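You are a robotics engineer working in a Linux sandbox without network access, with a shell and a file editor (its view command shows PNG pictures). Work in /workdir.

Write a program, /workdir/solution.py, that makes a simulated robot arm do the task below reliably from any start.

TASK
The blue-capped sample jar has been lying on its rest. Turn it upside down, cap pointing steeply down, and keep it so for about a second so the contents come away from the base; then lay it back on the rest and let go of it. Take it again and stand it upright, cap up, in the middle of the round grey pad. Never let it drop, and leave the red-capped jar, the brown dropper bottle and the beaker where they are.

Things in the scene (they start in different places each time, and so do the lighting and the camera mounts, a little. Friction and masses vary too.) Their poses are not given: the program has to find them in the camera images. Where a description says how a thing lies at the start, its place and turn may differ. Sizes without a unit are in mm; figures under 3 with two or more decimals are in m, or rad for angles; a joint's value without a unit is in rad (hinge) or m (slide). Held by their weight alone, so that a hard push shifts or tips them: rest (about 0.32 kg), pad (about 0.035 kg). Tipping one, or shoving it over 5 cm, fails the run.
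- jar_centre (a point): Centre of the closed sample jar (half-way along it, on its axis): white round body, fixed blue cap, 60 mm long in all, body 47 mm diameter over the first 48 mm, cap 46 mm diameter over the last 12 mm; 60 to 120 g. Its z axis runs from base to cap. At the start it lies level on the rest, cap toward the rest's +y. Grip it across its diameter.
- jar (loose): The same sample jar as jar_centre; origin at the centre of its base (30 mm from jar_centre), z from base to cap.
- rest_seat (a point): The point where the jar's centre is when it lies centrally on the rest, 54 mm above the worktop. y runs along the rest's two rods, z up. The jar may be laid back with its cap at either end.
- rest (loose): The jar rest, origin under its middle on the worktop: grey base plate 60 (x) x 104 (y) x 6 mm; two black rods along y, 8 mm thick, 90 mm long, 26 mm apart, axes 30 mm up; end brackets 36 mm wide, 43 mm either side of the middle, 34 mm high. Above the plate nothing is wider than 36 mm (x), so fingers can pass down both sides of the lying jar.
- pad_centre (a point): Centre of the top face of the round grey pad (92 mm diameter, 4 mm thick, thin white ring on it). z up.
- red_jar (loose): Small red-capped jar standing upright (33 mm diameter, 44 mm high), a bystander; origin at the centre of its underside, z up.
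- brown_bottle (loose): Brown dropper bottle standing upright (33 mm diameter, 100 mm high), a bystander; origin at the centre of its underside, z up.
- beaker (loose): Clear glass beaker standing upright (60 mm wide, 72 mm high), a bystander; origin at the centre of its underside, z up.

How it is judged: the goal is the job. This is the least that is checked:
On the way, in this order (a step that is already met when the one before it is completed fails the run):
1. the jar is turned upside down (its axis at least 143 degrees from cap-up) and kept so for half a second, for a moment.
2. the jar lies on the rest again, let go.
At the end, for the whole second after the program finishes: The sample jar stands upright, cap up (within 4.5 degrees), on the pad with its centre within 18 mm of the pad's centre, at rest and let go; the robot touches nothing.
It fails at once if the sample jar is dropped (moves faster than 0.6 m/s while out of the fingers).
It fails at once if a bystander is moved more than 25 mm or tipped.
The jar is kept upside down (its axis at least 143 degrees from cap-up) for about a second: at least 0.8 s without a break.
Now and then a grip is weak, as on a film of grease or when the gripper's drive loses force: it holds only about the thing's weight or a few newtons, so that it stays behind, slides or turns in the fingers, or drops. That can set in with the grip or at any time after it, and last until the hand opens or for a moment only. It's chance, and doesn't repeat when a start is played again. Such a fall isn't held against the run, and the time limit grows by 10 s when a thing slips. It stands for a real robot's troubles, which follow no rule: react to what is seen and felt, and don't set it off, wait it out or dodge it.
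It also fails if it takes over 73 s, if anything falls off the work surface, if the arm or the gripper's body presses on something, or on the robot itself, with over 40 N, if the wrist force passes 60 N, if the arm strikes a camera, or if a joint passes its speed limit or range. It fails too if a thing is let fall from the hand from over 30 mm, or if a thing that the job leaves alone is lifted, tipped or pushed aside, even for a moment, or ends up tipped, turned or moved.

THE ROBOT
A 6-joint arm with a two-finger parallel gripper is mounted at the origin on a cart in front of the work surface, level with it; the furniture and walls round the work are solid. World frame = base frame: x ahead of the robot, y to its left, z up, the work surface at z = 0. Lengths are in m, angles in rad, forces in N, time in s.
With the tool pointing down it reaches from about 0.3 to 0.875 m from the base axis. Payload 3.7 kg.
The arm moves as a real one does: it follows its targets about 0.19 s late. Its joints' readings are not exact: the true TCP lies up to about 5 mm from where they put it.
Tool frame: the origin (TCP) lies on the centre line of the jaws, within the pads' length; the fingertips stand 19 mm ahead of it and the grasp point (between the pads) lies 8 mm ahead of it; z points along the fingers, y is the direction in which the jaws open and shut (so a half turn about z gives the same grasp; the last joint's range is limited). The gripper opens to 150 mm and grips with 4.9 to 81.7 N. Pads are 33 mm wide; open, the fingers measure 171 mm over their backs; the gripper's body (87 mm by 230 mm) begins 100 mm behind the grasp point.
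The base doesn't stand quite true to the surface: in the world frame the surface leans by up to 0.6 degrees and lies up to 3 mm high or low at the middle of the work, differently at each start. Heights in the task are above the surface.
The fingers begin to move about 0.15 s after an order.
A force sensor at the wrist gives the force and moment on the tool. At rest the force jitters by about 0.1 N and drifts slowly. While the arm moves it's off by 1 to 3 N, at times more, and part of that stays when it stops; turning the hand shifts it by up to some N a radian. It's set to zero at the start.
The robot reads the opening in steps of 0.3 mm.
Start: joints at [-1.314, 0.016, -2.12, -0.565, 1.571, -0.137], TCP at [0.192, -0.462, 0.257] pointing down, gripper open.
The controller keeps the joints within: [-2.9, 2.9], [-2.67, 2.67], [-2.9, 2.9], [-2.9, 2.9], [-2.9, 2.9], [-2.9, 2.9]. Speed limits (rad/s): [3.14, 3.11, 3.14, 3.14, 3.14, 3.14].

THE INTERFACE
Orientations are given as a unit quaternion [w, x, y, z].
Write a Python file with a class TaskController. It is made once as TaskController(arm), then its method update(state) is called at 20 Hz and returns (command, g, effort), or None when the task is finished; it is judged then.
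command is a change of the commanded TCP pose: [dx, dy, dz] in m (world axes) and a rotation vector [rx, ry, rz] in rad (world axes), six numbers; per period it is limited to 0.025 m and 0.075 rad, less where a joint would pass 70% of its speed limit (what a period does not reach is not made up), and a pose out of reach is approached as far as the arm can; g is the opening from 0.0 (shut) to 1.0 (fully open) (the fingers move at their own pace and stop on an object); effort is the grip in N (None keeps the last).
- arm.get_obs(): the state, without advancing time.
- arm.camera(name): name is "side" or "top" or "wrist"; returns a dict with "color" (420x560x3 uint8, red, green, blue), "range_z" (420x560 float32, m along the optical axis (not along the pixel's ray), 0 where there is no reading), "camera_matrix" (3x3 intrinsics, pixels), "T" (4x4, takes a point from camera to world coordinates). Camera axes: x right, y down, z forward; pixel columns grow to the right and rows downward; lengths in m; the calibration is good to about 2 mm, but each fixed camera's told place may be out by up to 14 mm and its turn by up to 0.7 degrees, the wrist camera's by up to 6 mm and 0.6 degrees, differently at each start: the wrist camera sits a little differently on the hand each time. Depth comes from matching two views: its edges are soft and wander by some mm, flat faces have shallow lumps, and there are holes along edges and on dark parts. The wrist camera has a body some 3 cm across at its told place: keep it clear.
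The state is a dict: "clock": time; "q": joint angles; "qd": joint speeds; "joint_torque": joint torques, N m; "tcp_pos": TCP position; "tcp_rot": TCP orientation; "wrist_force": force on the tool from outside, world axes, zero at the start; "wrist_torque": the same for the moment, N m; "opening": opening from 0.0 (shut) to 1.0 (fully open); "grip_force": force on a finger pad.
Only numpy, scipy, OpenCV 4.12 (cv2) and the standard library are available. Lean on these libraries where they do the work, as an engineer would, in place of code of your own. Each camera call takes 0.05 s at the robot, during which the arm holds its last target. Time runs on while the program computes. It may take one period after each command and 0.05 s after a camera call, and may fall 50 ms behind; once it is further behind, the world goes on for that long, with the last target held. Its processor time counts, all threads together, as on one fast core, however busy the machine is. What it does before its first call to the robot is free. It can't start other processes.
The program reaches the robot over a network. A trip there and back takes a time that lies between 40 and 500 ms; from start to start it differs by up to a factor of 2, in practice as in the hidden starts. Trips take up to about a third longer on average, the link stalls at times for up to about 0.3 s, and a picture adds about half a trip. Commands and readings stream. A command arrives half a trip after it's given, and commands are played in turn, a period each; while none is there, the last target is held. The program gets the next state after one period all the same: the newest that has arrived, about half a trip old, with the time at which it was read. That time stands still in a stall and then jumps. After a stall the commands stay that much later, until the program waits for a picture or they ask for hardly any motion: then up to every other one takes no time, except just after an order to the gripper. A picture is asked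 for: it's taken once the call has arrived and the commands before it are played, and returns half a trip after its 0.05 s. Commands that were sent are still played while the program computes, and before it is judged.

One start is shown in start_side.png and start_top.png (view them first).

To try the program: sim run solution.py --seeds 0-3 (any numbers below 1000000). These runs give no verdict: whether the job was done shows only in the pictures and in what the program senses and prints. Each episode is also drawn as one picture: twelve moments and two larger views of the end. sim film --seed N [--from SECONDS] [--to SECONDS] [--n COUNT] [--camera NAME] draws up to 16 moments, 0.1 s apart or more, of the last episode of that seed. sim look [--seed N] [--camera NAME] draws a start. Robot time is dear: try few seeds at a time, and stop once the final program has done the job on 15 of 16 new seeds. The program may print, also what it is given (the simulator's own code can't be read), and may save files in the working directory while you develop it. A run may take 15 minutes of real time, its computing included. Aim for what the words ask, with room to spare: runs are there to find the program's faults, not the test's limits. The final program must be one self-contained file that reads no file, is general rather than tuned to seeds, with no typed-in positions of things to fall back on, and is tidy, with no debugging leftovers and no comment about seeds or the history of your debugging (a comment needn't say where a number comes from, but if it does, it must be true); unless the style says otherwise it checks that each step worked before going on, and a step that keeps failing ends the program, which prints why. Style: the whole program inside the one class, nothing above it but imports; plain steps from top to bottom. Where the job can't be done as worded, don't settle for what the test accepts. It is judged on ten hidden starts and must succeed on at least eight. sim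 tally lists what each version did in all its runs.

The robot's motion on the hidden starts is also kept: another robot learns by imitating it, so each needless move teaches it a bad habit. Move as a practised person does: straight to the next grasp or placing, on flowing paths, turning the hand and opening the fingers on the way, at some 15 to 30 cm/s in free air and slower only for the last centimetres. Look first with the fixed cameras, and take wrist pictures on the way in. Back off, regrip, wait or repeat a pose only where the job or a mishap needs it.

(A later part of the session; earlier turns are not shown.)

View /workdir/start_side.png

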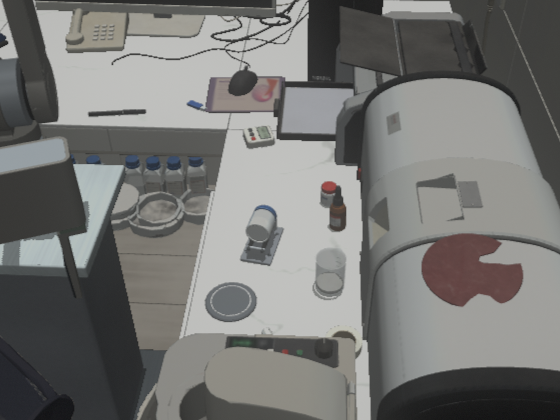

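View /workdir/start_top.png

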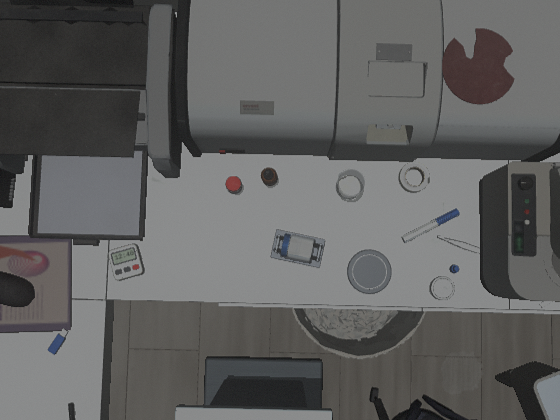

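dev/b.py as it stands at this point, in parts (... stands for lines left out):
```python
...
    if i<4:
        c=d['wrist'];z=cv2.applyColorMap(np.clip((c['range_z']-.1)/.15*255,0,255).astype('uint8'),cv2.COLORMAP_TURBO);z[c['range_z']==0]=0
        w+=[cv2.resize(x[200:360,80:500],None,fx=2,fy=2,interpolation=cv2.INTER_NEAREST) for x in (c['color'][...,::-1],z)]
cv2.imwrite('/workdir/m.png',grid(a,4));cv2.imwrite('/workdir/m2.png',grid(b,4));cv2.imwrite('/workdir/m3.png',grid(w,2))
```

```bash
cd /workdir; cat > solution.py <<'E'
import cv2
import numpy as np
from scipy import ndimage
from scipy.optimize import least_squares
from scipy.spatial.transform import Rotation


class TaskController:
    """Turns the sample jar over, lays it back on its rest, regrips it and stands it on the pad.

    The hand grips the lying jar aslant, so that tilting to the other side stands the jar on end:
    a grip from over the base turns the cap down, a grip from over the cap turns it up.

    Poses are 4x4 matrices. A jar pose has its origin at the jar's centre and z toward the cap.
    A "hold" is the jar's pose in the tool frame. A "goal" is a method that lists the jar poses
    that would do, each with a cost. Units are m, rad, N and s.
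    """

    PERIOD = 0.05
    UP = np.array([0.0, 0.0, 1.0])

    # Things
    JAR_RADIUS, JAR_HALF, CAP_FROM = 0.0235, 0.030, 0.018
    SEAT_HEIGHT = 0.054
    PAD_RADIUS, PAD_RING, PAD_HEIGHT = 0.046, 0.036, 0.004

    # Arm: shoulder height, sideways offset, upper arm, forearm, wrist link, wrist to TCP
    SHOULDER, OFFSET, UPPER, FORE, LINK, HAND = 0.27463, 0.06821, 0.41561, 0.32682, 0.2126, 0.25776
    JOINT_LOW = np.array([-2.7, -2.4, -2.8, -2.0, 0.25, -2.8])
    JOINT_HIGH = np.array([2.7, 2.4, -0.3, 2.0, 2.8, 2.8])

    # Gripper
    STROKE, OPEN_WIDTH, GRIP = 0.150, 0.075, 25.0

    # Motion
    FAST, SLOW, TURN_RATE, JOINT_RATE = 0.27, 0.08, 1.25, 1.7
    STAND_OFF = 0.04

    # Clearances that count as ample, and the least share of them that is accepted
    AMPLE_SCENE, AMPLE_FINGER, LEAST_ROOM = 0.025, 0.005, 0.3

    # Extent of the obstacle map
    CELL, MAP_CORNER, MAP_SHAPE = 0.005, (0.25, -0.62, 0.0), (130, 230, 70)

    def __init__(self, arm):
        self.arm = arm
        self.state = None
        self.target = None          # commanded TCP pose
        self.width = self.STROKE    # commanded opening
        self.hold = None            # None while the hand is empty
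        self.jar = None             # where the jar was last seen or put
        self.seen_close = False     # whether that pose is good enough to grip by
        self.aligned = False        # whether the map has been aligned with a wrist picture
        self.mount_fix = np.eye(4)
        self.body_points = np.vstack([
            self.box_points((-0.0435, -0.115, -0.180), (0.0435, 0.115, -0.092), 0.018),
            self.box_points((0.066, -0.032, -0.205), (0.101, 0.004, -0.170), 0.018)])
        self.finger_points = np.vstack([
            self.box_points((-0.0165, 0.0, -0.003), (0.0165, 0.0105, 0.019), 0.011),
            self.box_points((-0.0165, 0.0, -0.092), (0.0165, 0.0105, -0.015), 0.02)])
        self.jar_points = np.array([(self.JAR_RADIUS * np.cos(a), self.JAR_RADIUS * np.sin(a), z)
                                    for a in np.radians(range(0, 360, 30))
                                    for z in np.linspace(-self.JAR_HALF, self.JAR_HALF, 4)])
        self.script = self.job()

    def update(self, state):
        self.state = state
        return next(self.script, None)

    # ------------------------------------------------------------------ the job

    def job(self):
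        self.target = self.tcp_pose()
        try:
            self.calibrate_wrist_camera()
            self.survey()
            yield from self.attempt("turning the jar upside down", self.turn_over)
            yield from self.attempt("laying the jar on the rest", self.lay_on_rest)
            yield from self.attempt("standing the jar on the pad", self.stand_on_pad)
            print("Done: the jar stands on the pad.")
        except RuntimeError as why:
            print(f"Stopped: {why}.")

    def attempt(self, name, step, tries=5):
        """Runs a step; after a mishap, finds out where the jar is and runs it again."""
        for tried in range(tries):
            try:
                if tried:
                    yield from self.recover()
                yield from step()
                return
            except RuntimeError as why:
                print(f"Mishap at {self.state['clock']:.1f} s while {name}: {why}.")
        raise RuntimeError(f"{name} keeps failing")

    def turn_over(self):
        yield from self.take_for([self.upside_down, self.on_rest])
        yield from self.travel(self.pose_for(self.upside_down))
        yield from self.pause(0.1)
        self.measure_hold(self.look("wrist"))
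        if (self.target @ self.hold)[2, 2] > -np.cos(np.radians(25)):
            raise RuntimeError("the jar has turned in the fingers")
        yield from self.pause(0.55)

    def lay_on_rest(self):
        if self.hold is None and not self.lies_on_rest():
            yield from self.take([self.on_rest])
        if self.hold is not None:
            yield from self.put_down(self.on_rest)
            self.jar = self.fit_jar(self.look("wrist"), self.jar)
        if not self.lies_on_rest():
            raise RuntimeError("the jar does not lie properly on the rest")

    def stand_on_pad(self):
        if self.hold is not None or not self.stands_on_pad():
            yield from self.take_for([self.on_pad])
            yield from self.put_down(self.on_pad)
            yield from self.follow(self.trace([(self.raised(self.target, 0.07), 0.15)]))
            self.jar = self.fit_jar(self.look("wrist"), self.jar)
        if not self.stands_on_pad():
            raise RuntimeError("the jar does not stand in the middle of the pad")

    def lies_on_rest(self):
        centre = self.to_frame(self.seat, self.jar[:3, 3])
        return (np.all(np.abs(centre) < (0.006, 0.006, 0.015))
                and abs(self.jar[:3, 2] @ self.seat[:3, 2]) > np.cos(np.radians(8)))

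    def stands_on_pad(self):
        return (self.jar[2, 2] > np.cos(np.radians(12))
                and np.linalg.norm(self.jar[:2, 3] - self.pad[:2]) < 0.012)

    # ------------------------------------------------------------------ goals

    def upside_down(self):
        """Cap steeply down, low over the rest, or higher and nearer the robot where room is short."""
        along = self.jar[:3, 2] * (1, 1, 0)
        axis = -self.UP + np.tan(np.radians(10)) * along
        return [(self.frame(self.seat[:3, 3] + (-back, 0, rise), axis), 8 * rise + 6 * back)
                for rise, back in ((0.05, 0), (0.06, 0.03), (0.09, 0), (0.10, 0.05), (0.15, 0.06))]

    def on_rest(self):
        return [(self.frame(self.seat[:3, 3], way * self.seat[:3, 2]), cost)
                for way, cost in zip((1, -1), self.regrip_costs)]

    def on_pad(self):
        return [(self.frame(self.pad + self.JAR_HALF * self.UP, self.UP), 0.0)]

    # ------------------------------------------------------------------ handling

    def take_for(self, goals):
        """Gets the jar into a hold that serves the goals, by way of the rest if need be."""
        if self.hold is not None:
            if self.can_reach(goals[0]):
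                return
            yield from self.lay_on_rest()
        elif not self.lies_on_rest() and self.plan_grasp(self.jar, goals)[2] == np.inf:
            yield from self.lay_on_rest()
        yield from self.take(goals)

    def take(self, goals):
        self.width = self.OPEN_WIDTH
        if not self.seen_close:
            yield from self.travel(self.viewpoint(self.plan_grasp(self.jar, goals)[0]))
            yield from self.look_closely()
        pose, hold, cost = self.plan_grasp(self.jar, goals)
        if cost == np.inf:
            raise RuntimeError("there is no room to grip the jar")
        yield from self.travel(pose, land=True)
        self.width = 0.0
        yield from self.wait_for(lambda: self.state["grip_force"] > 0.6 * self.GRIP, 1.5)
        if self.state["grip_force"] < 0.6 * self.GRIP or not self.jar_in_fingers():
            raise RuntimeError("the fingers have no firm grip on the jar")
        self.hold = hold

    def look_closely(self):
        """Measures the jar with the wrist camera; after a mishap, until it has stopped moving."""
        if not self.aligned:
            self.align_map(self.look("wrist"))
        else:
            for _ in range(8):
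                before, self.jar = self.jar, self.fit_jar(self.look("wrist"), self.jar)
                if np.linalg.norm(self.jar[:3, 3] - before[:3, 3]) < 0.003:
                    break
                yield from self.pause(0.2)
            else:
                raise RuntimeError("the jar keeps moving")
        self.seen_close = True

    def put_down(self, goal):
        yield from self.travel(self.raised(self.pose_for(goal), self.STAND_OFF))
        view = self.look("wrist")
        self.measure_hold(view)
        if goal == self.on_pad:
            self.refine_pad(view)
        yield from self.travel(self.pose_for(goal), land=True)
        yield from self.pause(0.15)
        self.jar, self.hold = self.target @ self.hold, None
        yield from self.let_go()

    def let_go(self):
        self.width = self.OPEN_WIDTH
        if not (yield from self.wait_for(lambda: self.opening() > self.OPEN_WIDTH - 0.012, 2.5)):
            raise RuntimeError("the fingers do not open")

    def recover(self):
        """Finds out how the jar is held now, or where it has got to."""
        if self.hold is not None and self.jar_in_fingers():
            self.measure_hold(self.look("wrist"))
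            return
        if self.hold is not None:
            self.jar, self.hold = self.target @ self.hold, None
        self.seen_close = False
        yield from self.let_go()
        for spot in (None, self.jar[:3, 3], self.seat[:3, 3], self.pad):
            if spot is not None:
                yield from self.travel(self.lookout(spot))
            found = self.search_jar(self.look("wrist"))
            if found is not None:
                self.jar = found
                return
        raise RuntimeError("the jar is nowhere to be seen")

    def opening(self):
        return self.state["opening"] * self.STROKE

    def jar_in_fingers(self):
        return 0.040 < self.opening() < 0.056

    # ------------------------------------------------------------------ motion

    def command(self, pose):
        """One period's order; also watches that a carried jar is still there."""
        if self.hold is not None and not self.jar_in_fingers():
            raise RuntimeError("the jar has slipped out of the fingers")
        turn = Rotation.from_matrix(pose[:3, :3] @ self.target[:3, :3].T).as_rotvec()
        step = np.r_[pose[:3, 3] - self.target[:3, 3], turn]
        self.target = pose
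        return step, self.width / self.STROKE, self.GRIP

    def pause(self, seconds):
        for _ in range(round(seconds / self.PERIOD)):
            yield self.command(self.target)

    def wait_for(self, condition, seconds):
        deadline = self.state["clock"] + seconds
        while not condition() and self.state["clock"] < deadline:
            yield self.command(self.target)
        return condition()

    def follow(self, path):
        """Plays a path; if the hand meets something, goes a little way back along it and gives up."""
        rest_force = self.state["wrist_force"]
        for i, pose in enumerate(path):
            if np.linalg.norm(self.state["wrist_force"] - rest_force) > 20.0:
                for back in path[:i][::-1][:14]:
                    yield self.command(back)
                raise RuntimeError("the hand has run into something")
            yield self.command(pose)

    def travel(self, goal, land=False):
        """Moves to a pose by the most direct route that has room; `land` comes down on it slowly."""
        start = self.target
        jar = self.jar if self.hold is None else None
        low = self.room_for(start[None], jar)[0], self.room_for(goal[None], jar)[0]
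        wanted = 0.85 * min(*low, 1.0)
        best, best_room = None, -np.inf
        for waypoints in self.routes(start, goal, land):
            path = self.trace(waypoints)
            room = -np.inf if path is None else self.room_for(path[::2], jar, self.hold).min()
            if room > best_room:
                best, best_room = path, room
            if room >= wanted:
                break
        if best_room < min(wanted, 0.5 * self.LEAST_ROOM) - 0.05:
            raise RuntimeError("there is no clear path")
        yield from self.follow(best)

    def routes(self, start, goal, land):
        """Lists of (pose, speed), the most direct first."""
        grip_point = start[:3, 3] - self.jar[:3, 3]
        at_jar = np.linalg.norm(grip_point) < 0.03
        near = np.linalg.norm(goal[:3, 3] - start[:3, 3]) < 0.03
        if at_jar and near and self.hold is None:
            yield [(self.raised(self.between(start, goal), 0.035), self.SLOW), (goal, self.SLOW)]
        leave = [(self.raised(start, self.STAND_OFF), 0.15)] if at_jar else []
        arrive = [(goal, self.FAST)]
        if land:
            arrive = [(self.raised(goal, 0.7 * self.STAND_OFF), self.FAST), (goal, self.SLOW)]
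        yield leave + arrive
        first, last = (leave[0][0] if leave else start), arrive[0][0]
        for back, rise in ((0, 0.03), (0.04, 0), (0.04, 0.04), (0, 0.08), (0.08, 0.04), (0.07, 0.09), (0.1, 0.15)):
            for shares in ((0.5,), (0.25, 0.75), (0.0, 1.0)):
                vias = [self.shifted(self.between(first, last, s), (-back, 0, rise)) for s in shares]
                yield leave + [(via, self.FAST) for via in vias] + arrive

    def trace(self, waypoints):
        """One pose per period through the waypoints, with corners rounded and speeds eased.

        The position runs on straight lines and the hand turns as the joints would turn it, which
        keeps the last joint within its range. Returns None if the arm cannot follow.
        """
        poses = np.array([self.target] + [pose for pose, _ in waypoints])
        q = self.joints(poses)
        if np.isnan(q).any():
            return None
        turns = Rotation.from_matrix(poses[1:, :3, :3] @ poses[:-1, :3, :3].transpose(0, 2, 1)).magnitude()
        legs = np.max([np.linalg.norm(np.diff(poses[:, :3, 3], axis=0), axis=1) / [v for _, v in waypoints],
                       turns / self.TURN_RATE,
                       np.abs(np.diff(q, axis=0)).max(axis=1) / self.JOINT_RATE], axis=0) + 1e-3
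        window = np.hanning(11)
        for _ in range(4):
            knots = np.r_[0, np.cumsum(legs)]
            times = np.arange(-3, knots[-1] / self.PERIOD + 5) * self.PERIOD
            track = np.column_stack([np.interp(times, knots, column)
                                     for column in np.column_stack([poses[:, :3, 3], q]).T])
            track = ndimage.convolve1d(track, window / window.sum(), axis=0, mode="nearest")
            path = self.pose(track[:, :3], self.hand_rotation(track[:, 3:]))
            steps = np.abs(np.diff(self.joints(path), axis=0))
            if np.isnan(steps).any():
                return None
            turn = Rotation.from_matrix(path[1:, :3, :3] @ path[:-1, :3, :3].transpose(0, 2, 1)).magnitude()
            haste = max(steps.max() / 0.1, turn.max() / 0.072)
            if haste <= 1:
                return path
            legs *= 1.03 * haste
        return None

    def between(self, a, b, share=0.5):
        q = self.joints(np.array([a, b]))
        rotation = self.hand_rotation((1 - share) * q[0] + share * q[1])
        return self.pose((1 - share) * a[:3, 3] + share * b[:3, 3], rotation)

    def raised(self, poses, distance):
        """Poses lifted in the plane of the pads, so that open fingers slide past the jar."""
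        jaws = poses[..., :3, 1]
        way = self.UP - jaws * jaws[..., 2:]
        return self.shifted(poses, distance * way / np.linalg.norm(way, axis=-1, keepdims=True))

    def viewpoint(self, grasp):
        """A pose on the way in to a grasp, with room for the error of the fixed camera."""
        pose = self.shifted(self.raised(grasp, 0.06), -0.04 * grasp[:3, 2])
        options = np.array([self.shifted(pose, (-back, 0, rise)) for back, rise in
                            ((0, 0), (0, 0.02), (0.02, 0.01), (0.02, 0.03), (0.04, 0.03), (0.06, 0.05))])
        return options[np.argmax(np.minimum(self.room_for(options), 1.0 if self.aligned else 1.4))]

    def lookout(self, spot):
        """A pose high over a spot, hand upright, from which the wrist camera sees much of the bench."""
        yaws = np.radians(np.arange(0, 360, 30))
        down = Rotation.from_euler("xz", np.column_stack([np.full(len(yaws), np.pi), yaws])).as_matrix()
        options = np.concatenate([self.pose(np.array([spot[0] - back, spot[1], 0.2]), down) for back in (0, 0.06)])
        cost = self.travel_cost(self.joints(self.target), self.joints(options)) + 5 * (self.room_for(options) < 1)
        return options[np.nanargmin(cost)]

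    # ------------------------------------------------------------------ choosing holds and poses

    def plan_grasp(self, jar, goals):
        """The hand pose and hold that best serve the goals in turn, and their cost."""
        slants = {self.upside_down: range(-10, 51, 5), self.on_rest: range(-60, 61, 10),
                  self.on_pad: range(-65, -19, 5)}[goals[0]]
        holds, cost = [], []
        for slant in np.radians(slants):
            for side in (1, -1):
                for depth in (0.007, 0.016):
                    axis = np.array([side * np.cos(slant), 0.0, np.sin(slant)])
                    toward_cap = 0.004 if goals[0] == self.on_pad else 0.0
                    holds.append(self.hold_from(depth * self.UP - toward_cap * axis, axis))
                    cost.append(1.0 * (depth > 0.01) + 0.5 * (side > 0))
        holds, cost = np.array(holds), np.array(cost)
        grasps, q, more = self.best_poses(holds, [(jar, 0.0)], self.joints(self.target), jar)
        pick_cost = cost + more
        cost = pick_cost.copy()
        for goal in goals:
            _, q, more = self.best_poses(holds, goal(), q)
            cost += more
        best = np.argmin(cost if np.isfinite(cost).any() else pick_cost)
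        return grasps[best], holds[best], cost[best]

    def can_reach(self, goal):
        return self.best_poses(self.hold[None], goal(), self.joints(self.target))[2][0] < np.inf

    def pose_for(self, goal):
        poses, _, cost = self.best_poses(self.hold[None], goal(), self.joints(self.target))
        if cost[0] == np.inf:
            raise RuntimeError("there is no room for the hand where the jar should go")
        return poses[0]

    def best_poses(self, holds, jar_poses, q_from, loose_jar=None):
        """For each hold, the best hand pose that has the jar in one of the poses, spun any way
        about its axis. Returns the poses, their joint angles and their costs (inf if none fits)."""
        spins = self.pose(np.zeros(3), Rotation.from_euler("z", np.radians(np.arange(0, 360, 5))[:, None]).as_matrix())
        jars = np.concatenate([pose @ spins for pose, _ in jar_poses])
        poses = jars[None] @ np.linalg.inv(holds)[:, None]
        q = self.joints(poses)
        lean = np.arccos(np.clip(-poses[..., 2, 2], -1, 1))
        cost = (np.repeat([cost for _, cost in jar_poses], len(spins))
                + self.travel_cost(np.reshape(q_from, (-1, 1, 6)), q)
                + 1.0 * lean ** 4 + 6.0 * poses[..., 2, 1] ** 2)
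        cost[np.isnan(cost) | (lean > 1.65) | (np.abs(poses[..., 2, 1]) > 0.65)] = np.inf
        # Clearance is dear to work out, so only the poses that could still win get it.
        rows, checked = np.arange(len(holds)), np.isinf(cost)
        while not checked[rows, cost.argmin(axis=1)].all():
            open_rows = np.flatnonzero(~checked[rows, cost.argmin(axis=1)])
            columns = np.argsort(np.where(checked, np.inf, cost)[open_rows], axis=1)[:, :4]
            i, j = np.repeat(open_rows, 4), columns.ravel()
            i, j = i[~checked[i, j]], j[~checked[i, j]]
            room = self.room_for(poses[i, j], loose_jar, seated=True)
            cost[i, j] += np.where(room < self.LEAST_ROOM, np.inf, 12 * np.maximum(1 - room, 0) ** 2)
            checked[i, j] = True
        best = cost.argmin(axis=1)
        return poses[rows, best], q[rows, best], cost[rows, best]

    @staticmethod
    def travel_cost(q_from, q_to):
        return 0.6 * np.linalg.norm(q_to - q_from, axis=-1)

    def room_for(self, poses, loose_jar=None, hold=None, seated=False):
        """Clearance of hand and arm at each pose, as a share of what counts as ample."""
        def placed(points):
            return points @ poses[:, :3, :3].transpose(0, 2, 1) + poses[:, None, :3, 3]

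        def fingers(width):
            one = self.finger_points + (0, width / 2, 0)
            return placed(np.vstack([one, one * (1, -1, 1)]))

        body, shut, spread = placed(self.body_points), fingers(2 * self.JAR_RADIUS), fingers(self.OPEN_WIDTH)
        outer = np.concatenate([body, spread] + ([] if hold is None else [placed(self.from_frame(hold, self.jar_points))]), axis=1)
        wide = np.minimum(self.scene_distance(outer).min(axis=1), body[..., 2].min(axis=1) - self.floor)
        wide = np.minimum(wide, self.arm_distance(poses))
        tips = np.concatenate([shut, spread], axis=1) if seated else spread if hold is None else shut
        close = np.minimum(self.rest_distance(tips), tips[..., 2] - self.floor).min(axis=1)
        close = np.minimum(close, self.rest_distance(body[:, ::2]).min(axis=1) - 0.012)
        if loose_jar is not None:
            close = np.minimum(close, self.jar_distance(self.to_frame(loose_jar, spread)).min(axis=1))
        return np.minimum(wide / self.AMPLE_SCENE, np.where(close < self.AMPLE_FINGER, close / self.AMPLE_FINGER, np.inf))

    def arm_distance(self, poses):
        """Clearance of the wrist and the link behind it from the scene and from the arm's own base."""
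        q = self.joints(poses)
        pitch = q[:, 1] - q[:, 2] + q[:, 3]
        link = np.column_stack([np.cos(q[:, 0]) * np.sin(pitch), np.sin(q[:, 0]) * np.sin(pitch), np.cos(pitch)])
        wrist = poses[:, :3, 3] - self.HAND * poses[:, :3, 2]
        centres = np.stack([wrist + 0.05 * poses[:, :3, 2], wrist - 0.03 * poses[:, :3, 2]]
                           + [wrist - share * self.LINK * link for share in (0, 0.33, 0.67, 1)], axis=1)
        centres = np.nan_to_num(centres)
        gaps = np.minimum(self.scene_distance(centres), centres[..., 2])
        gaps = np.minimum(gaps, np.linalg.norm(centres[..., :2], axis=-1) - 0.09)
        return gaps.min(axis=1) - 0.055

    def scene_distance(self, points):
        cells = np.moveaxis((points - self.map_corner) / self.CELL, -1, 0)
        return ndimage.map_coordinates(self.distances, cells, order=1, mode="nearest")

    def rest_distance(self, points):
        local = self.to_frame(self.seat, points)
        depth, across, along = local[..., 0], np.abs(local[..., 1]), np.abs(local[..., 2])
        rods = np.sqrt((depth - 0.024) ** 2 + (across - 0.013) ** 2 + np.maximum(along - 0.045, 0) ** 2) - 0.004
        brackets = self.box_distance(0.020 - depth, across - 0.018, np.abs(along - 0.043) - 0.004)
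        plate = self.box_distance(0.048 - depth, across - 0.030, along - 0.052)
        return np.minimum(rods, np.minimum(brackets, plate))

    def jar_distance(self, local):
        """Signed distance from the jar of points given in its own frame."""
        return self.box_distance(np.hypot(local[..., 0], local[..., 1]) - self.JAR_RADIUS,
                                 np.abs(local[..., 2]) - self.JAR_HALF)

    @staticmethod
    def box_distance(*excess):
        """Signed distance from a box, given how far points lie outside it along each axis."""
        return np.sqrt(sum(np.maximum(e, 0) ** 2 for e in excess)) + np.minimum(np.maximum.reduce(excess), 0)

    # ------------------------------------------------------------------ seeing

    def look(self, name):
        """Takes a picture and adds its points in the world frame."""
        view = dict(self.arm.camera(name))
        self.state = self.arm.get_obs()
        if name == "wrist":
            view["T"] = view["T"] @ self.mount_fix
        depth, k = view["range_z"], view["camera_matrix"]
        rows, columns = np.indices(depth.shape, dtype=np.float32)
        rays = np.dstack([(columns - k[0, 2]) / k[0, 0], (rows - k[1, 2]) / k[1, 1], np.ones_like(depth)])
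        view["points"] = self.from_frame(view["T"], rays * depth[..., None])
        view["valid"] = depth > 0
        return view

    def calibrate_wrist_camera(self):
        """Corrects the wrist camera's told place by where it sees the gripper's own parts."""
        view = self.look("wrist")
        told = np.linalg.inv(self.tcp_pose()) @ view["T"]
        solid = ndimage.binary_erosion(view["valid"] & (view["range_z"] < 0.26))
        x, y, z = self.to_frame(self.tcp_pose(), view["points"][solid]).T
        housing = (z < -0.085) & (np.abs(y) < 0.05)
        fingers = (z > -0.04) & (z < 0) & (np.abs(y) < 0.1) & (np.abs(x) < 0.03)
        if housing.sum() < 500 or min((fingers & (y < 0)).sum(), (fingers & (y > 0)).sum()) < 100:
            raise RuntimeError("the wrist camera does not see the fingers")
        faces = fingers & (np.abs(x - np.median(x[fingers])) < 0.009)
        error = np.array([np.percentile(x[fingers], 90) - 0.0158,
                          (np.median(y[faces & (y < 0)]) + np.median(y[faces & (y > 0)])) / 2,
                          np.percentile(z[housing], 99) + 0.1123])
        self.mount = self.shifted(told, -error)
        self.mount_fix = np.linalg.inv(told) @ self.mount

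    def survey(self):
        """Finds the bench, the jar, the pad and the obstacles in the top picture."""
        view = self.look("top")
        points = view["points"]
        reach = np.linalg.norm(points[..., :2], axis=-1)
        work = view["valid"] & (reach > 0.3) & (reach < 0.75) & (np.abs(points[..., 1]) < 0.33)
        plane, bench = self.fit_floor(points[work & (np.abs(points[..., 2]) < 0.03)][::5]), None
        level = self.pose(np.zeros(3), Rotation.from_rotvec([-plane[1], plane[0], 0]).as_matrix())
        level[2, 3] = -plane[2]
        view["T"], points = level @ view["T"], self.from_frame(level, points)
        view["points"], heights = points, points[..., 2]
        self.floor = 0.0
        bench = work & (np.abs(heights) < 0.005)
        red, green, blue = np.moveaxis(view["color"] / np.median(view["color"][bench], axis=0), -1, 0)
        standing = work & (heights > 0.02) & (heights < 0.11)

        cap = self.largest((blue - red > 0.15) & standing & (heights > 0.035), 30, "the jar's blue cap")
        cap = self.on_plane(view, cap, self.SEAT_HEIGHT + 0.018)
        centre = cap.mean(axis=0)
        body = points[standing & (heights > 0.05) & (np.linalg.norm(points[..., :2] - centre[:2], axis=-1) < 0.055)]
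        axis = np.r_[np.linalg.svd(cap[:, :2] - centre[:2], full_matrices=False)[2][1], 0]
        axis *= np.sign(axis @ (centre - body.mean(axis=0)))
        self.seat = self.jar = self.frame(np.r_[(centre - 0.024 * axis)[:2], self.SEAT_HEIGHT], axis)
        self.regrip_costs = (0.0, 0.0)

        self.pad, contrast = self.find_pad(view, (0.25, -0.35), (0.75, 0.35), self.PAD_HEIGHT, 0.015)
        if contrast < 0.04:
            raise RuntimeError("the pad is not to be seen")

        # Depth rounds off the small bystanders, so they go into the map at their known sizes.
        others = ndimage.binary_dilation(standing, iterations=2) & ~ndimage.binary_dilation(heights > 0.11, iterations=6)
        others &= self.rest_distance(points) > 0.0
        off_rest = np.any(np.abs(self.to_frame(self.seat, points))[..., 1:] > (0.036, 0.058), axis=-1)
        others = ndimage.binary_dilation(standing, iterations=3) & off_rest
        red_jar = self.on_plane(view, self.largest((red - green > 0.25) & others, 40, "the red jar"), 0.044).mean(axis=0)
        dark = ndimage.binary_opening(green < 0.5, iterations=3) & (red - green < 0.25)
        labels, count = ndimage.label(dark)
        best, bottle = 0, None
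        for label in range(1, count + 1):
            blob = labels == label
            if 120 < blob.sum() < 450 and others[blob].mean() > 0.4:
                brownness = (red - blue)[blob].mean()
                if brownness > best:
                    best, bottle = brownness, self.on_plane(view, blob, 0.04).mean(axis=0)
        if bottle is None:
            raise RuntimeError("the brown bottle is not to be seen")

        self.map_corner = np.array(self.MAP_CORNER)
        x, y = np.indices(self.MAP_SHAPE[:2]) * self.CELL + self.map_corner[:2, None, None]
        seen = points[view["valid"] & off_rest & (heights > 0.012)]
        cells = np.round((seen[:, :2] - self.map_corner[:2]) / self.CELL).astype(int)
        inside = np.all((cells >= 0) & (cells < x.shape), axis=1)
        tops = np.zeros(x.shape)
        np.maximum.at(tops, tuple(cells[inside].T), seen[inside, 2])
        tops = ndimage.grey_closing(tops, size=3)

        def apart(spot):
            return np.hypot(x - spot[0], y - spot[1])

        low = np.where(ndimage.binary_dilation(tops > 0.11, iterations=2) | (apart(bottle) < 0.025)
                       | (apart(red_jar) < 0.025), 0, tops)
        radius = np.hypot(*np.mgrid[-10:11, -10:11]) * self.CELL
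        rim, round_it = (radius > 0.02) & (radius < 0.031), (radius > 0.041) & (radius < 0.051)
        score = ndimage.correlate(low, rim / rim.sum() - round_it / round_it.sum())
        score[(np.abs(y) > 0.33) | (np.hypot(x, y) > 0.75)] = 0
        peak = score > 0.9 * score.max()
        peak &= apart((x.flat[score.argmax()], y.flat[score.argmax()])) < 0.015
        beaker = (x[peak].mean(), y[peak].mean())
        self.bystanders = (red_jar, bottle, beaker)
        for spot, size, height in ((red_jar, 0.018, 0.044), (bottle, 0.018, 0.075), (bottle, 0.012, 0.100), (beaker, 0.033, 0.072)):
            tops = np.maximum(tops, height * (apart(spot) < size))
        self.tops = tops

        flat = np.dstack([cv2.distanceTransform((tops <= max(z - 0.5, 0) * self.CELL).astype(np.uint8), cv2.DIST_L2, 5)
                          for z in range(self.MAP_SHAPE[2])])
        squares = np.minimum(flat, 20) ** 2
        nearest = squares.copy()
        for up in range(1, 20):
            np.minimum(nearest[..., up:], squares[..., :-up] + up ** 2, out=nearest[..., up:])
        self.distances = np.sqrt(nearest) * self.CELL

    def align_map(self, view):
        """Measures the jar on its rest from close by, and shifts all else by the top camera's error."""
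        self.floor = self.floor_at(view, self.seat[:3, 3])
        points = view["points"]
        near = (view["valid"] & (np.linalg.norm(points - self.seat[:3, 3], axis=-1) < 0.075)
                & (points[..., 2] > self.floor + 0.04) & ~self.on_hand(view))
        jar = self.fit_cylinder(view, self.largest(near, 150, "the jar"), self.seat)
        if jar is None:
            raise RuntimeError("the jar is not clearly seen")
        jar = self.frame(np.r_[jar[:2, 3], self.floor + self.SEAT_HEIGHT], jar[:3, 2] * (1, 1, 0))
        error = jar[:3, 3] - self.seat[:3, 3]
        self.map_corner, self.pad = self.map_corner + error, self.pad + error
        self.seat = self.jar = jar
        self.aligned = True

    def refine_pad(self, view):
        self.floor = self.floor_at(view, self.pad)
        height = self.floor + self.PAD_HEIGHT
        centre, contrast = self.find_pad(view, self.pad[:2] - 0.025, self.pad[:2] + 0.025, height, 0.008)
        self.pad = centre if contrast > 0.04 else np.r_[self.pad[:2], height]

    def find_pad(self, view, low, high, height, tolerance):
        """The spot between two corners that looks most like the pad, and how much so."""
        cell, half = 0.001, 54
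        x, y = np.meshgrid(*(np.arange(a - half * cell, b + half * cell, cell) for a, b in zip(low, high)), indexing="ij")
        seen = self.to_frame(view["T"], np.dstack([x, y, np.full_like(x, height)])) @ view["camera_matrix"].T
        pixels = (seen[..., :2] / seen[..., 2:]).astype(np.float32)
        flat = view["valid"] & (np.abs(view["points"][..., 2] - height) < tolerance)
        weight = cv2.remap(flat.astype(np.float32), pixels, None, cv2.INTER_LINEAR)
        shade = cv2.remap(np.log(view["color"].mean(axis=2, dtype=np.float32) + 5), pixels, None, cv2.INTER_LINEAR)
        radius = np.hypot(*np.mgrid[-half:half + 1, -half:half + 1]) * cell

        def band(middle, width):
            kernel = (np.abs(radius - middle) < width / 2).astype(np.float32)
            kernel /= kernel.sum()
            share = cv2.filter2D(weight, -1, kernel)
            return np.where(share > 0.25, cv2.filter2D(shade * weight, -1, kernel) / np.maximum(share, 0.25), np.nan)

        rim = band(self.PAD_RADIUS - 0.004, 0.005)
        ring = band(self.PAD_RING, 0.003) - np.maximum(rim, band(self.PAD_RING - 0.006, 0.005))
        edge = band(self.PAD_RADIUS + 0.005, 0.005) - rim
        score = np.nan_to_num(np.minimum(ring, edge) + 0.2 * np.minimum(ring + edge, 5 * ring))[half:-half, half:-half]
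        i, j = np.add(np.unravel_index(score.argmax(), score.shape), half)
        return np.array([x[i, j], y[i, j], height]), score.max()

    def measure_hold(self, view):
        """Updates the hold from a wrist picture; the pads keep the jar's axis midway between them."""
        tool = view["T"] @ np.linalg.inv(self.mount)
        hold = np.linalg.inv(tool) @ self.fit_jar(view, tool @ self.hold)
        self.hold = self.hold_from(hold[:3, 3] * (1, 0, 1), hold[:3, 2] * (1, 0, 1))

    def fit_jar(self, view, guess):
        """The pose of the jar, which should be near the guess."""
        near = np.linalg.norm(view["points"] - guess[:3, 3], axis=-1) < 0.075
        jar = self.fit_cylinder(view, self.largest(self.unexplained(view, near), 150, "the jar"), guess)
        if jar is None:
            raise RuntimeError("the jar is not clearly seen")
        return jar

    def search_jar(self, view):
        """The pose of the jar wherever it is in the picture, or None."""
        cells = (view["points"] - self.map_corner) / self.CELL
        low = np.all((cells > 0) & (cells < (*self.MAP_SHAPE[:2], 0.11 / self.CELL)), axis=-1)
        labels, _ = ndimage.label(ndimage.binary_opening(self.unexplained(view, low), iterations=2))
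        sizes = np.bincount(labels.ravel())
        for label in 1 + np.argsort(-sizes[1:])[:3]:
            if sizes[label] > 150:
                blob = labels == label
                jar = self.fit_cylinder(view, blob, self.frame(view["points"][blob].mean(axis=0), self.jar[:3, 2]))
                if jar is not None:
                    return jar
        return None

    def unexplained(self, view, mask):
        """The pixels of a mask that show neither bench, pad, rest, mapped things nor the hand."""
        mask = mask & view["valid"] & (view["points"][..., 2] > self.floor + 0.01) & ~self.on_hand(view)
        points = view["points"][mask]
        mask[mask] = (self.rest_distance(points) > 0.005) & (self.scene_distance(points) > 0.007)
        return mask

    def on_hand(self, view):
        local = self.to_frame(view["T"] @ np.linalg.inv(self.mount), view["points"])
        x, y, z = np.abs(local[..., 0]), np.abs(local[..., 1]) - self.opening() / 2, local[..., 2]
        return (z < -0.07) | ((x < 0.022) & (y > -0.003) & (y < 0.02) & (z < 0.026))

    def fit_cylinder(self, view, mask, guess):
        """Fits the jar's shape and colours to the pixels of a mask. None if they don't match it."""
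        inner = ndimage.binary_erosion(ndimage.binary_closing(mask), iterations=2) & mask
        if inner.sum() < 60:
            return None
        every = 1 + inner.sum() // 400
        points, color = view["points"][inner][::every], view["color"][inner][::every].astype(float)
        blueness = (color[:, 2] - color[:, 0]) / (color[:, 2] + color[:, 0] + 10)
        on_cap, on_body = blueness > 0.2, (blueness < 0.08) & (color[:, 1] > 0.5 * np.percentile(color[:, 1], 90))
        sight = points.mean(axis=0) - view["T"][:3, 3]
        middle = points.mean(axis=0) + 0.018 * sight / np.linalg.norm(sight)

        def moved(start, change):
            return self.frame(start[:3, 3] + change[:3], start[:3, 2] + start[:3, :2] @ change[3:] / self.JAR_HALF)

        def misfit(change, start):
            local = self.to_frame(moved(start, change), points)
            beyond = local[:, 2] - self.CAP_FROM
            wrong_end = np.maximum(-beyond, 0) * on_cap + np.maximum(beyond, 0) * on_body
            return np.r_[self.jar_distance(local) + 0.0005 * on_cap, wrong_end, 0.05 * change] * 1000

        starts = [guess] + [self.frame(middle, guess[:3, :3] @ axis) for axis in
                            np.vstack([np.eye(3)[::-1], -np.eye(3)])]
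        best, least = None, np.inf
        for start in starts:
            fit = least_squares(misfit, np.zeros(5), args=(start,), loss="soft_l1", x_scale=0.01, max_nfev=15, ftol=1e-3)
            error = fit.cost / len(points)
            jar = moved(start, fit.x)
            if error < least and (jar[:3, 3] - points.mean(axis=0)) @ sight > 0:
                best, least = jar, error
            if least < 0.35:
                break
        self.fit_error = least
        return best if least < 1.2 else None

    def floor_at(self, view, spot):
        points = view["points"][::3, ::3][view["valid"][::3, ::3]]
        apart = np.linalg.norm(points[:, :2] - spot[:2], axis=1)
        around = (np.abs(points[:, 2] - self.floor) < 0.015) & (apart > 0.06) & (apart < 0.16)
        if around.sum() < 100:
            return self.floor
        return self.fit_floor(points[around]) @ np.r_[spot[:2], 1]

    @staticmethod
    def fit_floor(points):
        """Robust plane z = a x + b y + c, as (a, b, c)."""
        rows = np.column_stack([points[:, :2], np.ones(len(points))])
        return least_squares(lambda plane: rows @ plane - points[:, 2], [0, 0, np.median(points[:, 2])],
                             jac=lambda _: rows, loss="cauchy", f_scale=0.0015).x

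    @staticmethod
    def largest(mask, least, what):
        labels, count = ndimage.label(mask)
        sizes = np.bincount(labels.ravel())[1:]
        if not count or sizes.max() < least:
            raise RuntimeError(f"{what} is not to be seen")
        return labels == 1 + sizes.argmax()

    @staticmethod
    def on_plane(view, mask, height):
        """Where the rays of a mask's pixels meet a level plane."""
        rows, columns = np.nonzero(mask)
        rays = np.column_stack([columns, rows, np.ones(len(rows))]) @ (view["T"][:3, :3] @ np.linalg.inv(view["camera_matrix"])).T
        eye = view["T"][:3, 3]
        return eye + rays * (height - eye[2]) / rays[:, 2:]

    # ------------------------------------------------------------------ geometry

    def tcp_pose(self):
        rotation = Rotation.from_quat(self.state["tcp_rot"], scalar_first=True).as_matrix()
        return self.pose(np.asarray(self.state["tcp_pos"]), rotation)

    def joints(self, poses):
        """Inverse kinematics in the start's elbow-up posture; NaN where out of reach or range."""
        rotation = poses[..., :3, :3]
        x, y, z = np.moveaxis(poses[..., :3, 3] - self.HAND * rotation[..., 2], -1, 0)
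        with np.errstate(invalid="ignore"):
            out = np.sqrt(x * x + y * y - self.OFFSET ** 2)
            q1 = np.arctan2(y, x) - np.arctan2(self.OFFSET, out)
            cos, sin = np.cos(q1)[..., None], np.sin(q1)[..., None]
            radial = cos * rotation[..., 0, :] + sin * rotation[..., 1, :]
            sideways = cos * rotation[..., 1, :] - sin * rotation[..., 0, :]
            pitch = np.arctan2(-rotation[..., 2, 2], radial[..., 2])
            q5 = np.arccos(-sideways[..., 2])
            q6 = np.arctan2(-sideways[..., 0], -sideways[..., 1])
            out, up = out - self.LINK * np.sin(pitch), z - self.SHOULDER - self.LINK * np.cos(pitch)
            q3 = -np.arccos((out ** 2 + up ** 2 - self.UPPER ** 2 - self.FORE ** 2) / (2 * self.UPPER * self.FORE))
            q2 = np.arctan2(out, up) + np.arctan2(self.FORE * np.sin(q3), self.UPPER + self.FORE * np.cos(q3))
        q = np.stack([q1, q2, q3, pitch - q2 + q3, q5, q6], axis=-1)
        return np.where(np.all((q > self.JOINT_LOW) & (q < self.JOINT_HIGH), axis=-1, keepdims=True), q, np.nan)

    @staticmethod
    def hand_rotation(q):
        q1, q2, q3, q4, q5, q6 = np.moveaxis(q, -1, 0)
        arm = Rotation.from_euler("ZYZ", np.stack([q1, q2 - q3 + q4, q5], axis=-1))
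        return (arm * Rotation.from_euler("XZ", np.stack([np.full_like(q6, np.pi / 2), q6 + np.pi / 2], axis=-1))).as_matrix()

    @staticmethod
    def pose(position, rotation):
        poses = np.zeros(np.broadcast_shapes(position.shape[:-1], rotation.shape[:-2]) + (4, 4))
        poses[..., :3, :3], poses[..., :3, 3], poses[..., 3, 3] = rotation, position, 1
        return poses

    def shifted(self, poses, by):
        return self.pose(poses[..., :3, 3] + by, poses[..., :3, :3])

    def frame(self, centre, axis):
        """A jar pose; x points down unless the jar stands on end."""
        z = axis / np.linalg.norm(axis)
        x = -self.UP if abs(z[2]) < 0.9 else np.array([1.0, 0.0, 0.0])
        x = x - (x @ z) * z
        x /= np.linalg.norm(x)
        return self.pose(centre, np.column_stack([x, np.cross(z, x), z]))

    def hold_from(self, centre, axis):
        z, y = axis / np.linalg.norm(axis), np.array([0.0, 1.0, 0.0])
        return self.pose(centre, np.column_stack([np.cross(y, z), y, z]))

    @staticmethod
    def to_frame(frame, points):
        return (points - frame[:3, 3]) @ frame[:3, :3]

    @staticmethod
    def from_frame(frame, points):
        return points @ frame[:3, :3].T + frame[:3, 3]

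    @staticmethod
    def box_points(low, high, spacing):
        """Points on the surface of a box."""
        axes = [np.linspace(a, b, int(np.ceil((b - a) / spacing - 1e-6)) + 1) for a, b in zip(low, high)]
        points = np.stack(np.meshgrid(*axes), axis=-1).reshape(-1, 3)
        return points[np.any(np.isclose(points, low) | np.isclose(points, high), axis=1)]
E
cat > dev/off.py <<'E'
import sys,time;sys.path.insert(0,'/workdir')
from u import *
from solution import TaskController as C
class Arm:
    def __init__(s,d): s.d=d
    def camera(s,n): return s.d[n]
    def get_obs(s): return s.d['st']
def make(i):
    d=snap(i);c=C(Arm(d));c.state=d['st'];c.target=c.tcp_pose();c.calibrate_wrist_camera();c.survey();return c
def desc(c,p,h=None):
    return 'lean %2.0f roll %3.0f room %.2f q %s'%(np.degrees(np.arccos(-p[2,2])),np.degrees(np.arcsin(p[2,1])),c.room_for(p[None],seated=True)[0],np.round(c.joints(p),1))+('' if h is None else ' slant %.0f side %d depth %.0f'%(np.degrees(np.arcsin(h[2,2])),np.sign(h[0,2]),h[2,3]*1e3))
if __name__=='__main__':
  ims=[]
  for i in range(16):
    t=time.process_time();c=make(i);t1=time.process_time()
    if i==0: print(c.joints(c.target),c.state['q'],abs(c.hand_rotation(c.state['q'])-c.target[:3,:3]).max(),len(c.body_points),len(c.finger_points))
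    g,h,cost=c.plan_grasp(c.jar,[c.upside_down,c.on_rest]);t2=time.process_time()
    print(i,'jar',c.jar[:2,3],'yaw %.0f'%np.degrees(np.arctan2(-c.jar[0,2],c.jar[1,2])),'pad',c.pad,'t %.2f %.2f'%(t1-t,t2-t1))
    print('   g1 %.1f'%cost,desc(c,g,h));c.target=g;c.hold=h
    try:
        p=c.pose_for(c.upside_down);print('   inv',desc(c,p),p[:3,3]-g[:3,3]);c.target=p
        p=c.pose_for(c.on_rest);c.target=p;c.jar=p@h
        if c.jar[1,2]<0: print('   flipped')
        t=time.process_time();g,h,cost=c.plan_grasp(c.jar,[c.on_pad]);print('   g2 %.1f'%cost,desc(c,g,h),'t %.2f'%(time.process_time()-t));c.target=g;c.hold=h
        print('   pad',desc(c,c.pose_for(c.on_pad)))
    except RuntimeError as e: print(e)
    im=cv2.resize(cv2.applyColorMap(np.clip(c.tops/.12*255,0,255).astype('uint8'),cv2.COLORMAP_TURBO),None,fx=3,fy=3,interpolation=0)
    f=lambda p:(int((p[1]+.62)/.005*3+1.5),int((p[0]-.25)/.005*3+1.5))
    cv2.circle(im,f(c.pad),27,(255,255,255));cv2.arrowedLine(im,f(c.seat[:3,3]-.03*c.seat[:3,2]),f(c.seat[:3,3]+.03*c.seat[:3,2]),(255,255,255),2)
    ims.append(im[::-1,::-1][100:350,110:580])
  cv2.imwrite('/workdir/m.png',grid(ims,4))
E
OMP_NUM_THREADS=1 OPENBLAS_NUM_THREADS=1 python3 dev/off.py
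```

View /workdir/m.png

```text
[-1.3138  0.0162 -2.1205 -0.5643  1.5708 -0.1368] [-1.3138  0.0162 -2.1205 -0.5643  1.5708 -0.1368] 6.87817858224804e-16 338 54
0 jar [ 0.4611 -0.0664] yaw -9 pad [ 0.589 -0.027  0.004] t 1.18 0.05
   g1 4.1 lean 35 roll   0 room 1.18 q [-0.6  0.5 -2.4 -1.   2.1  1.1] slant 35 side -1 depth 7
   inv lean 45 roll  -1 room 1.80 q [ 0.1  0.5 -2.4 -1.1  0.8  1.8] [0.001  0.0089 0.0492]
   g2 6.3 lean 65 roll   0 room 1.01 q [ 0.2  0.6 -2.1 -0.5  0.6  2.3] slant -65 side -1 depth 20 t 0.12
   pad lean 25 roll   0 room 0.70 q [-0.3  0.8 -2.4 -1.9  1.9  2.3]
1 jar [ 0.5589 -0.147 ] yaw 27 pad [0.49  0.141 0.004] t 0.79 0.16
   g1 11.5 lean 31 roll -30 room 0.89 q [-0.6  0.7 -2.3 -1.5  2.1  0.5] slant 10 side -1 depth 16
   inv lean 71 roll   4 room 1.76 q [ 0.1  0.8 -2.4 -1.5  0.3  1.5] [-0.0454  0.0211  0.0916]
   g2 12.6 lean 30 roll  -0 room 0.30 q [-0.2  0.9 -2.4 -2.   1.2  0.9] slant -30 side -1 depth 18 t 0.04
   pad lean 60 roll   0 room 0.57 q [ 0.6  1.  -2.4 -1.8  0.5 -1.6]
2 jar [0.5103 0.1057] yaw -7 pad [ 0.464 -0.139  0.004] t 0.70 0.06
   g1 4.4 lean 35 roll   0 room 1.80 q [-0.2  0.6 -2.4 -1.4  2.2  1.4] slant 35 side -1 depth 7
   inv lean 46 roll  -4 room 1.57 q [ 0.4  0.6 -2.3 -1.1  0.8  1.8] [-0.0011  0.0088  0.0491]
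   g2 5.2 lean 33 roll -15 room 0.90 q [ 0.4  0.6 -2.3 -1.3  1.   2.2] slant -30 side -1 depth 18 t 0.06
   pad lean 60 roll   0 room 1.17 q [-1.   1.  -2.6 -1.9  2.6  1.4]
3 jar [ 0.4923 -0.2147] yaw 9 pad [0.483 0.107 0.004] t 0.70 0.08
   g1 4.1 lean 35 roll   0 room 1.26 q [-0.7  0.6 -1.9 -0.4  1.9  0.6] slant 35 side -1 depth 7
   inv lean 46 roll   3 room 1.18 q [-0.2  0.6 -2.3 -1.3  0.8  1.5] [0.0005 0.0088 0.0492]
   g2 4.6 lean 35 roll   5 room 0.94 q [-0.2  0.8 -2.4 -1.8  1.   1.1] slant -35 side -1 depth 18 t 0.06
   pad lean 55 roll   0 room 0.83 q [-0.4  0.7 -2.5 -1.3  2.5  1.2]
4 jar [0.4217 0.0471] yaw -9 pad [ 0.571 -0.151  0.004] t 0.71 0.06
   g1 4.4 lean 40 roll   0 room 1.80 q [-0.5  0.5 -2.6 -1.3  2.2  1.2] slant 40 side -1 depth 7
   inv lean 41 roll  -3 room 1.80 q [ 0.4  0.4 -2.6 -1.3  0.9  1.8] [-0.0004  0.0089  0.05  ]
   g2 inf lean 20 roll   0 room 1.80 q [ 0.2  0.5 -2.5 -1.3  1.2  1.9] slant -20 side -1 depth 8 t 0.12
there is no room for the hand where the jar should go
5 jar [ 0.4262 -0.2429] yaw 1 pad [0.562 0.004 0.004] t 0.72 0.08
   g1 4.3 lean 25 roll   0 room 0.97 q [-0.8  0.5 -2.1 -0.7  1.9  0.7] slant 25 side -1 depth 7
   inv lean 55 roll   3 room 1.80 q [-0.2  0.7 -2.4 -1.4  0.6  1.7] [0.0016 0.0085 0.0476]
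   g2 5.1 lean 41 roll  10 room 1.80 q [-0.3  0.8 -2.5 -1.8  0.9  1.2] slant -40 side -1 depth 19 t 0.09
   pad lean 50 roll   0 room 0.70 q [-0.5  0.8 -2.3 -1.3  2.4  1.3]
6 jar [ 0.4194 -0.0118] yaw -3 pad [ 0.488 -0.151  0.004] t 0.69 0.07
   g1 6.3 lean 36 roll -10 room 0.85 q [-0.6  0.5 -2.7 -1.3  2.2  0.9] slant 35 side -1 depth 16
   inv lean 45 roll  -2 room 1.80 q [ 0.3  0.5 -2.6 -1.5  0.8  1.7] [0.0004 0.0202 0.0483]
   g2 3.2 lean 40 roll  -5 room 0.95 q [ 0.2  0.6 -2.6 -1.5  0.9  1.9] slant -40 side -1 depth 10 t 0.04
   pad lean 50 roll   0 room 0.98 q [-0.9  0.8 -2.5 -1.5  2.4  1.3]
7 jar [ 0.4731 -0.1401] yaw 3 pad [ 0.561 -0.029  0.004] t 0.68 0.07
   g1 4.7 lean 35 roll   0 room 0.83 q [-0.7  0.5 -2.1 -0.6  2.   0.7] slant 35 side -1 depth 7
   inv lean 45 roll   2 room 1.35 q [-0.   0.5 -2.3 -1.1  0.8  1.7] [0.0008 0.0089 0.0492]
   g2 5.9 lean 65 roll   5 room 1.30 q [ 0.1  0.9 -2.4 -1.6  0.4  1.6] slant -65 side -1 depth 20 t 0.12
   pad lean 25 roll   0 room 0.75 q [-0.4  0.8 -2.4 -1.8  2.   2. ]
8 jar [0.5126 0.137 ] yaw 19 pad [ 0.601 -0.128  0.004] t 0.82 0.08
   g1 5.6 lean 25 roll  -5 room 0.80 q [-0.1  0.6 -2.3 -1.2  2.   1.1] slant 25 side -1 depth 7
   inv lean 55 roll  -1 room 1.40 q [ 0.5  0.7 -2.3 -1.2  0.6  1.8] [-0.003   0.0081  0.0477]
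   g2 5.4 lean 60 roll  -5 room 0.92 q [ 0.6  0.8 -2.2 -1.   0.6  2. ] slant -60 side -1 depth 19 t 0.12
   pad lean 30 roll   0 room 0.78 q [-0.5  0.9 -2.3 -2.   2.   2.3]
9 jar [ 0.4902 -0.0562] yaw 20 pad [0.465 0.275 0.004] t 0.67 0.04
   g1 4.1 lean 35 roll   0 room 1.12 q [-0.5  0.5 -2.  -0.5  2.   0.7] slant 35 side -1 depth 7
   inv lean 46 roll   3 room 1.80 q [ 0.1  0.5 -2.3 -1.1  0.8  1.7] [-0.0011  0.0088  0.0492]
   g2 10.1 lean 65 roll  10 room 0.86 q [ 0.3  1.1 -2.4 -1.9  0.4  1.4] slant -65 side -1 depth 20 t 0.10
   pad lean 25 roll   0 room 0.42 q [ 0.4  0.6 -1.8 -0.4  1.6 -0. ]
10 jar [ 0.5378 -0.0603] yaw -5 pad [ 0.441 -0.152  0.004] t 0.66 0.07
   g1 5.1 lean 25 roll  -5 room 0.85 q [-0.5  0.6 -2.3 -1.2  2.   1.2] slant 25 side -1 depth 7
   inv lean 55 roll  -3 room 1.23 q [ 0.2  0.8 -2.3 -1.6  0.6  1.6] [-0.0003  0.0085  0.0477]
   g2 4.6 lean 38 roll -15 room 0.96 q [ 0.1  0.8 -2.4 -1.7  0.9  1.8] slant -35 side -1 depth 18 t 0.06
   pad lean 55 roll   0 room 0.96 q [-1.   0.9 -2.7 -1.8  2.5  1.3]
11 jar [ 0.528 -0.04 ] yaw -9 pad [ 0.424 -0.222  0.004] t 0.72 0.12
   g1 6.6 lean 46 roll -10 room 0.82 q [-0.6  0.6 -2.3 -1.1  2.3  1. ] slant 45 side -1 depth 16
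   inv lean 36 roll  -3 room 1.00 q [ 0.1  0.6 -2.4 -1.5  1.   1.5] [0.0014 0.0199 0.0519]
   g2 10.2 lean 42 roll -15 room 0.59 q [ 0.2  0.7 -2.3 -1.5  0.8  2. ] slant -40 side -1 depth 19 t 0.12
   pad lean 50 roll   0 room 0.54 q [-0.2  0.9 -2.5 -1.9  0.7 -1.6]
12 jar [ 0.4177 -0.259 ] yaw -4 pad [0.556 0.121 0.004] t 0.71 0.08
   g1 4.6 lean 20 roll   0 room 1.04 q [-0.8  0.5 -2.2 -0.9  1.8  0.8] slant 20 side -1 depth 7
   inv lean 60 roll   2 room 1.80 q [-0.2  0.7 -2.4 -1.5  0.5  1.6] [0.0018 0.0082 0.0469]
   g2 5.9 lean 61 roll  10 room 0.92 q [-0.2  1.  -2.5 -2.   0.5  1.3] slant -60 side -1 depth 19 t 0.11
   pad lean 30 roll   0 room 0.70 q [-0.1  0.9 -2.4 -2.   2.   2.1]
13 jar [ 0.4735 -0.0702] yaw 1 pad [0.543 0.049 0.004] t 0.69 0.06
   g1 4.2 lean 35 roll   5 room 0.94 q [-0.5  0.5 -2.2 -0.7  2.   0.9] slant 35 side -1 depth 7
   inv lean 45 roll   1 room 1.80 q [ 0.1  0.5 -2.3 -1.1  0.8  1.8] [-0.      0.0089  0.0492]
   g2 3.9 lean 45 roll   5 room 1.34 q [ 0.1  0.6 -2.4 -1.2  0.8  1.7] slant -45 side -1 depth 19 t 0.07
   pad lean 45 roll   0 room 1.04 q [-0.4  0.9 -2.5 -2.   2.3  1.7]
14 jar [ 0.5753 -0.0844] yaw 23 pad [0.548 0.136 0.004] t 0.70 0.17
   g1 11.4 lean 31 roll -30 room 0.89 q [-0.5  0.8 -2.4 -1.8  2.1  0.7] slant 10 side -1 depth 16
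   inv lean 70 roll   1 room 1.80 q [ 0.2  0.9 -2.4 -1.9  0.4  1.4] [-0.0477  0.0202  0.0918]
   g2 inf lean 22 roll -10 room 0.55 q [-0.2  0.8 -2.4 -1.9  1.4  1. ] slant -20 side -1 depth 17 t 0.04
there is no room for the hand where the jar should go
15 jar [0.5535 0.002 ] yaw -9 pad [0.445 0.292 0.004] t 0.74 0.18
   g1 10.6 lean 35 roll  -5 room 0.49 q [-0.4  0.6 -2.3 -1.3  2.2  1.3] slant 35 side -1 depth 7
   inv lean 46 roll  -4 room 0.98 q [ 0.2  0.7 -2.3 -1.5  0.8  1.5] [-0.0005  0.0087  0.0492]
   g2 inf lean 36 roll -20 room 0.72 q [ 0.2  0.8 -2.3 -1.7  1.   2. ] slant -30 side -1 depth 18 t 0.13
there is no room for the hand where the jar should go
```

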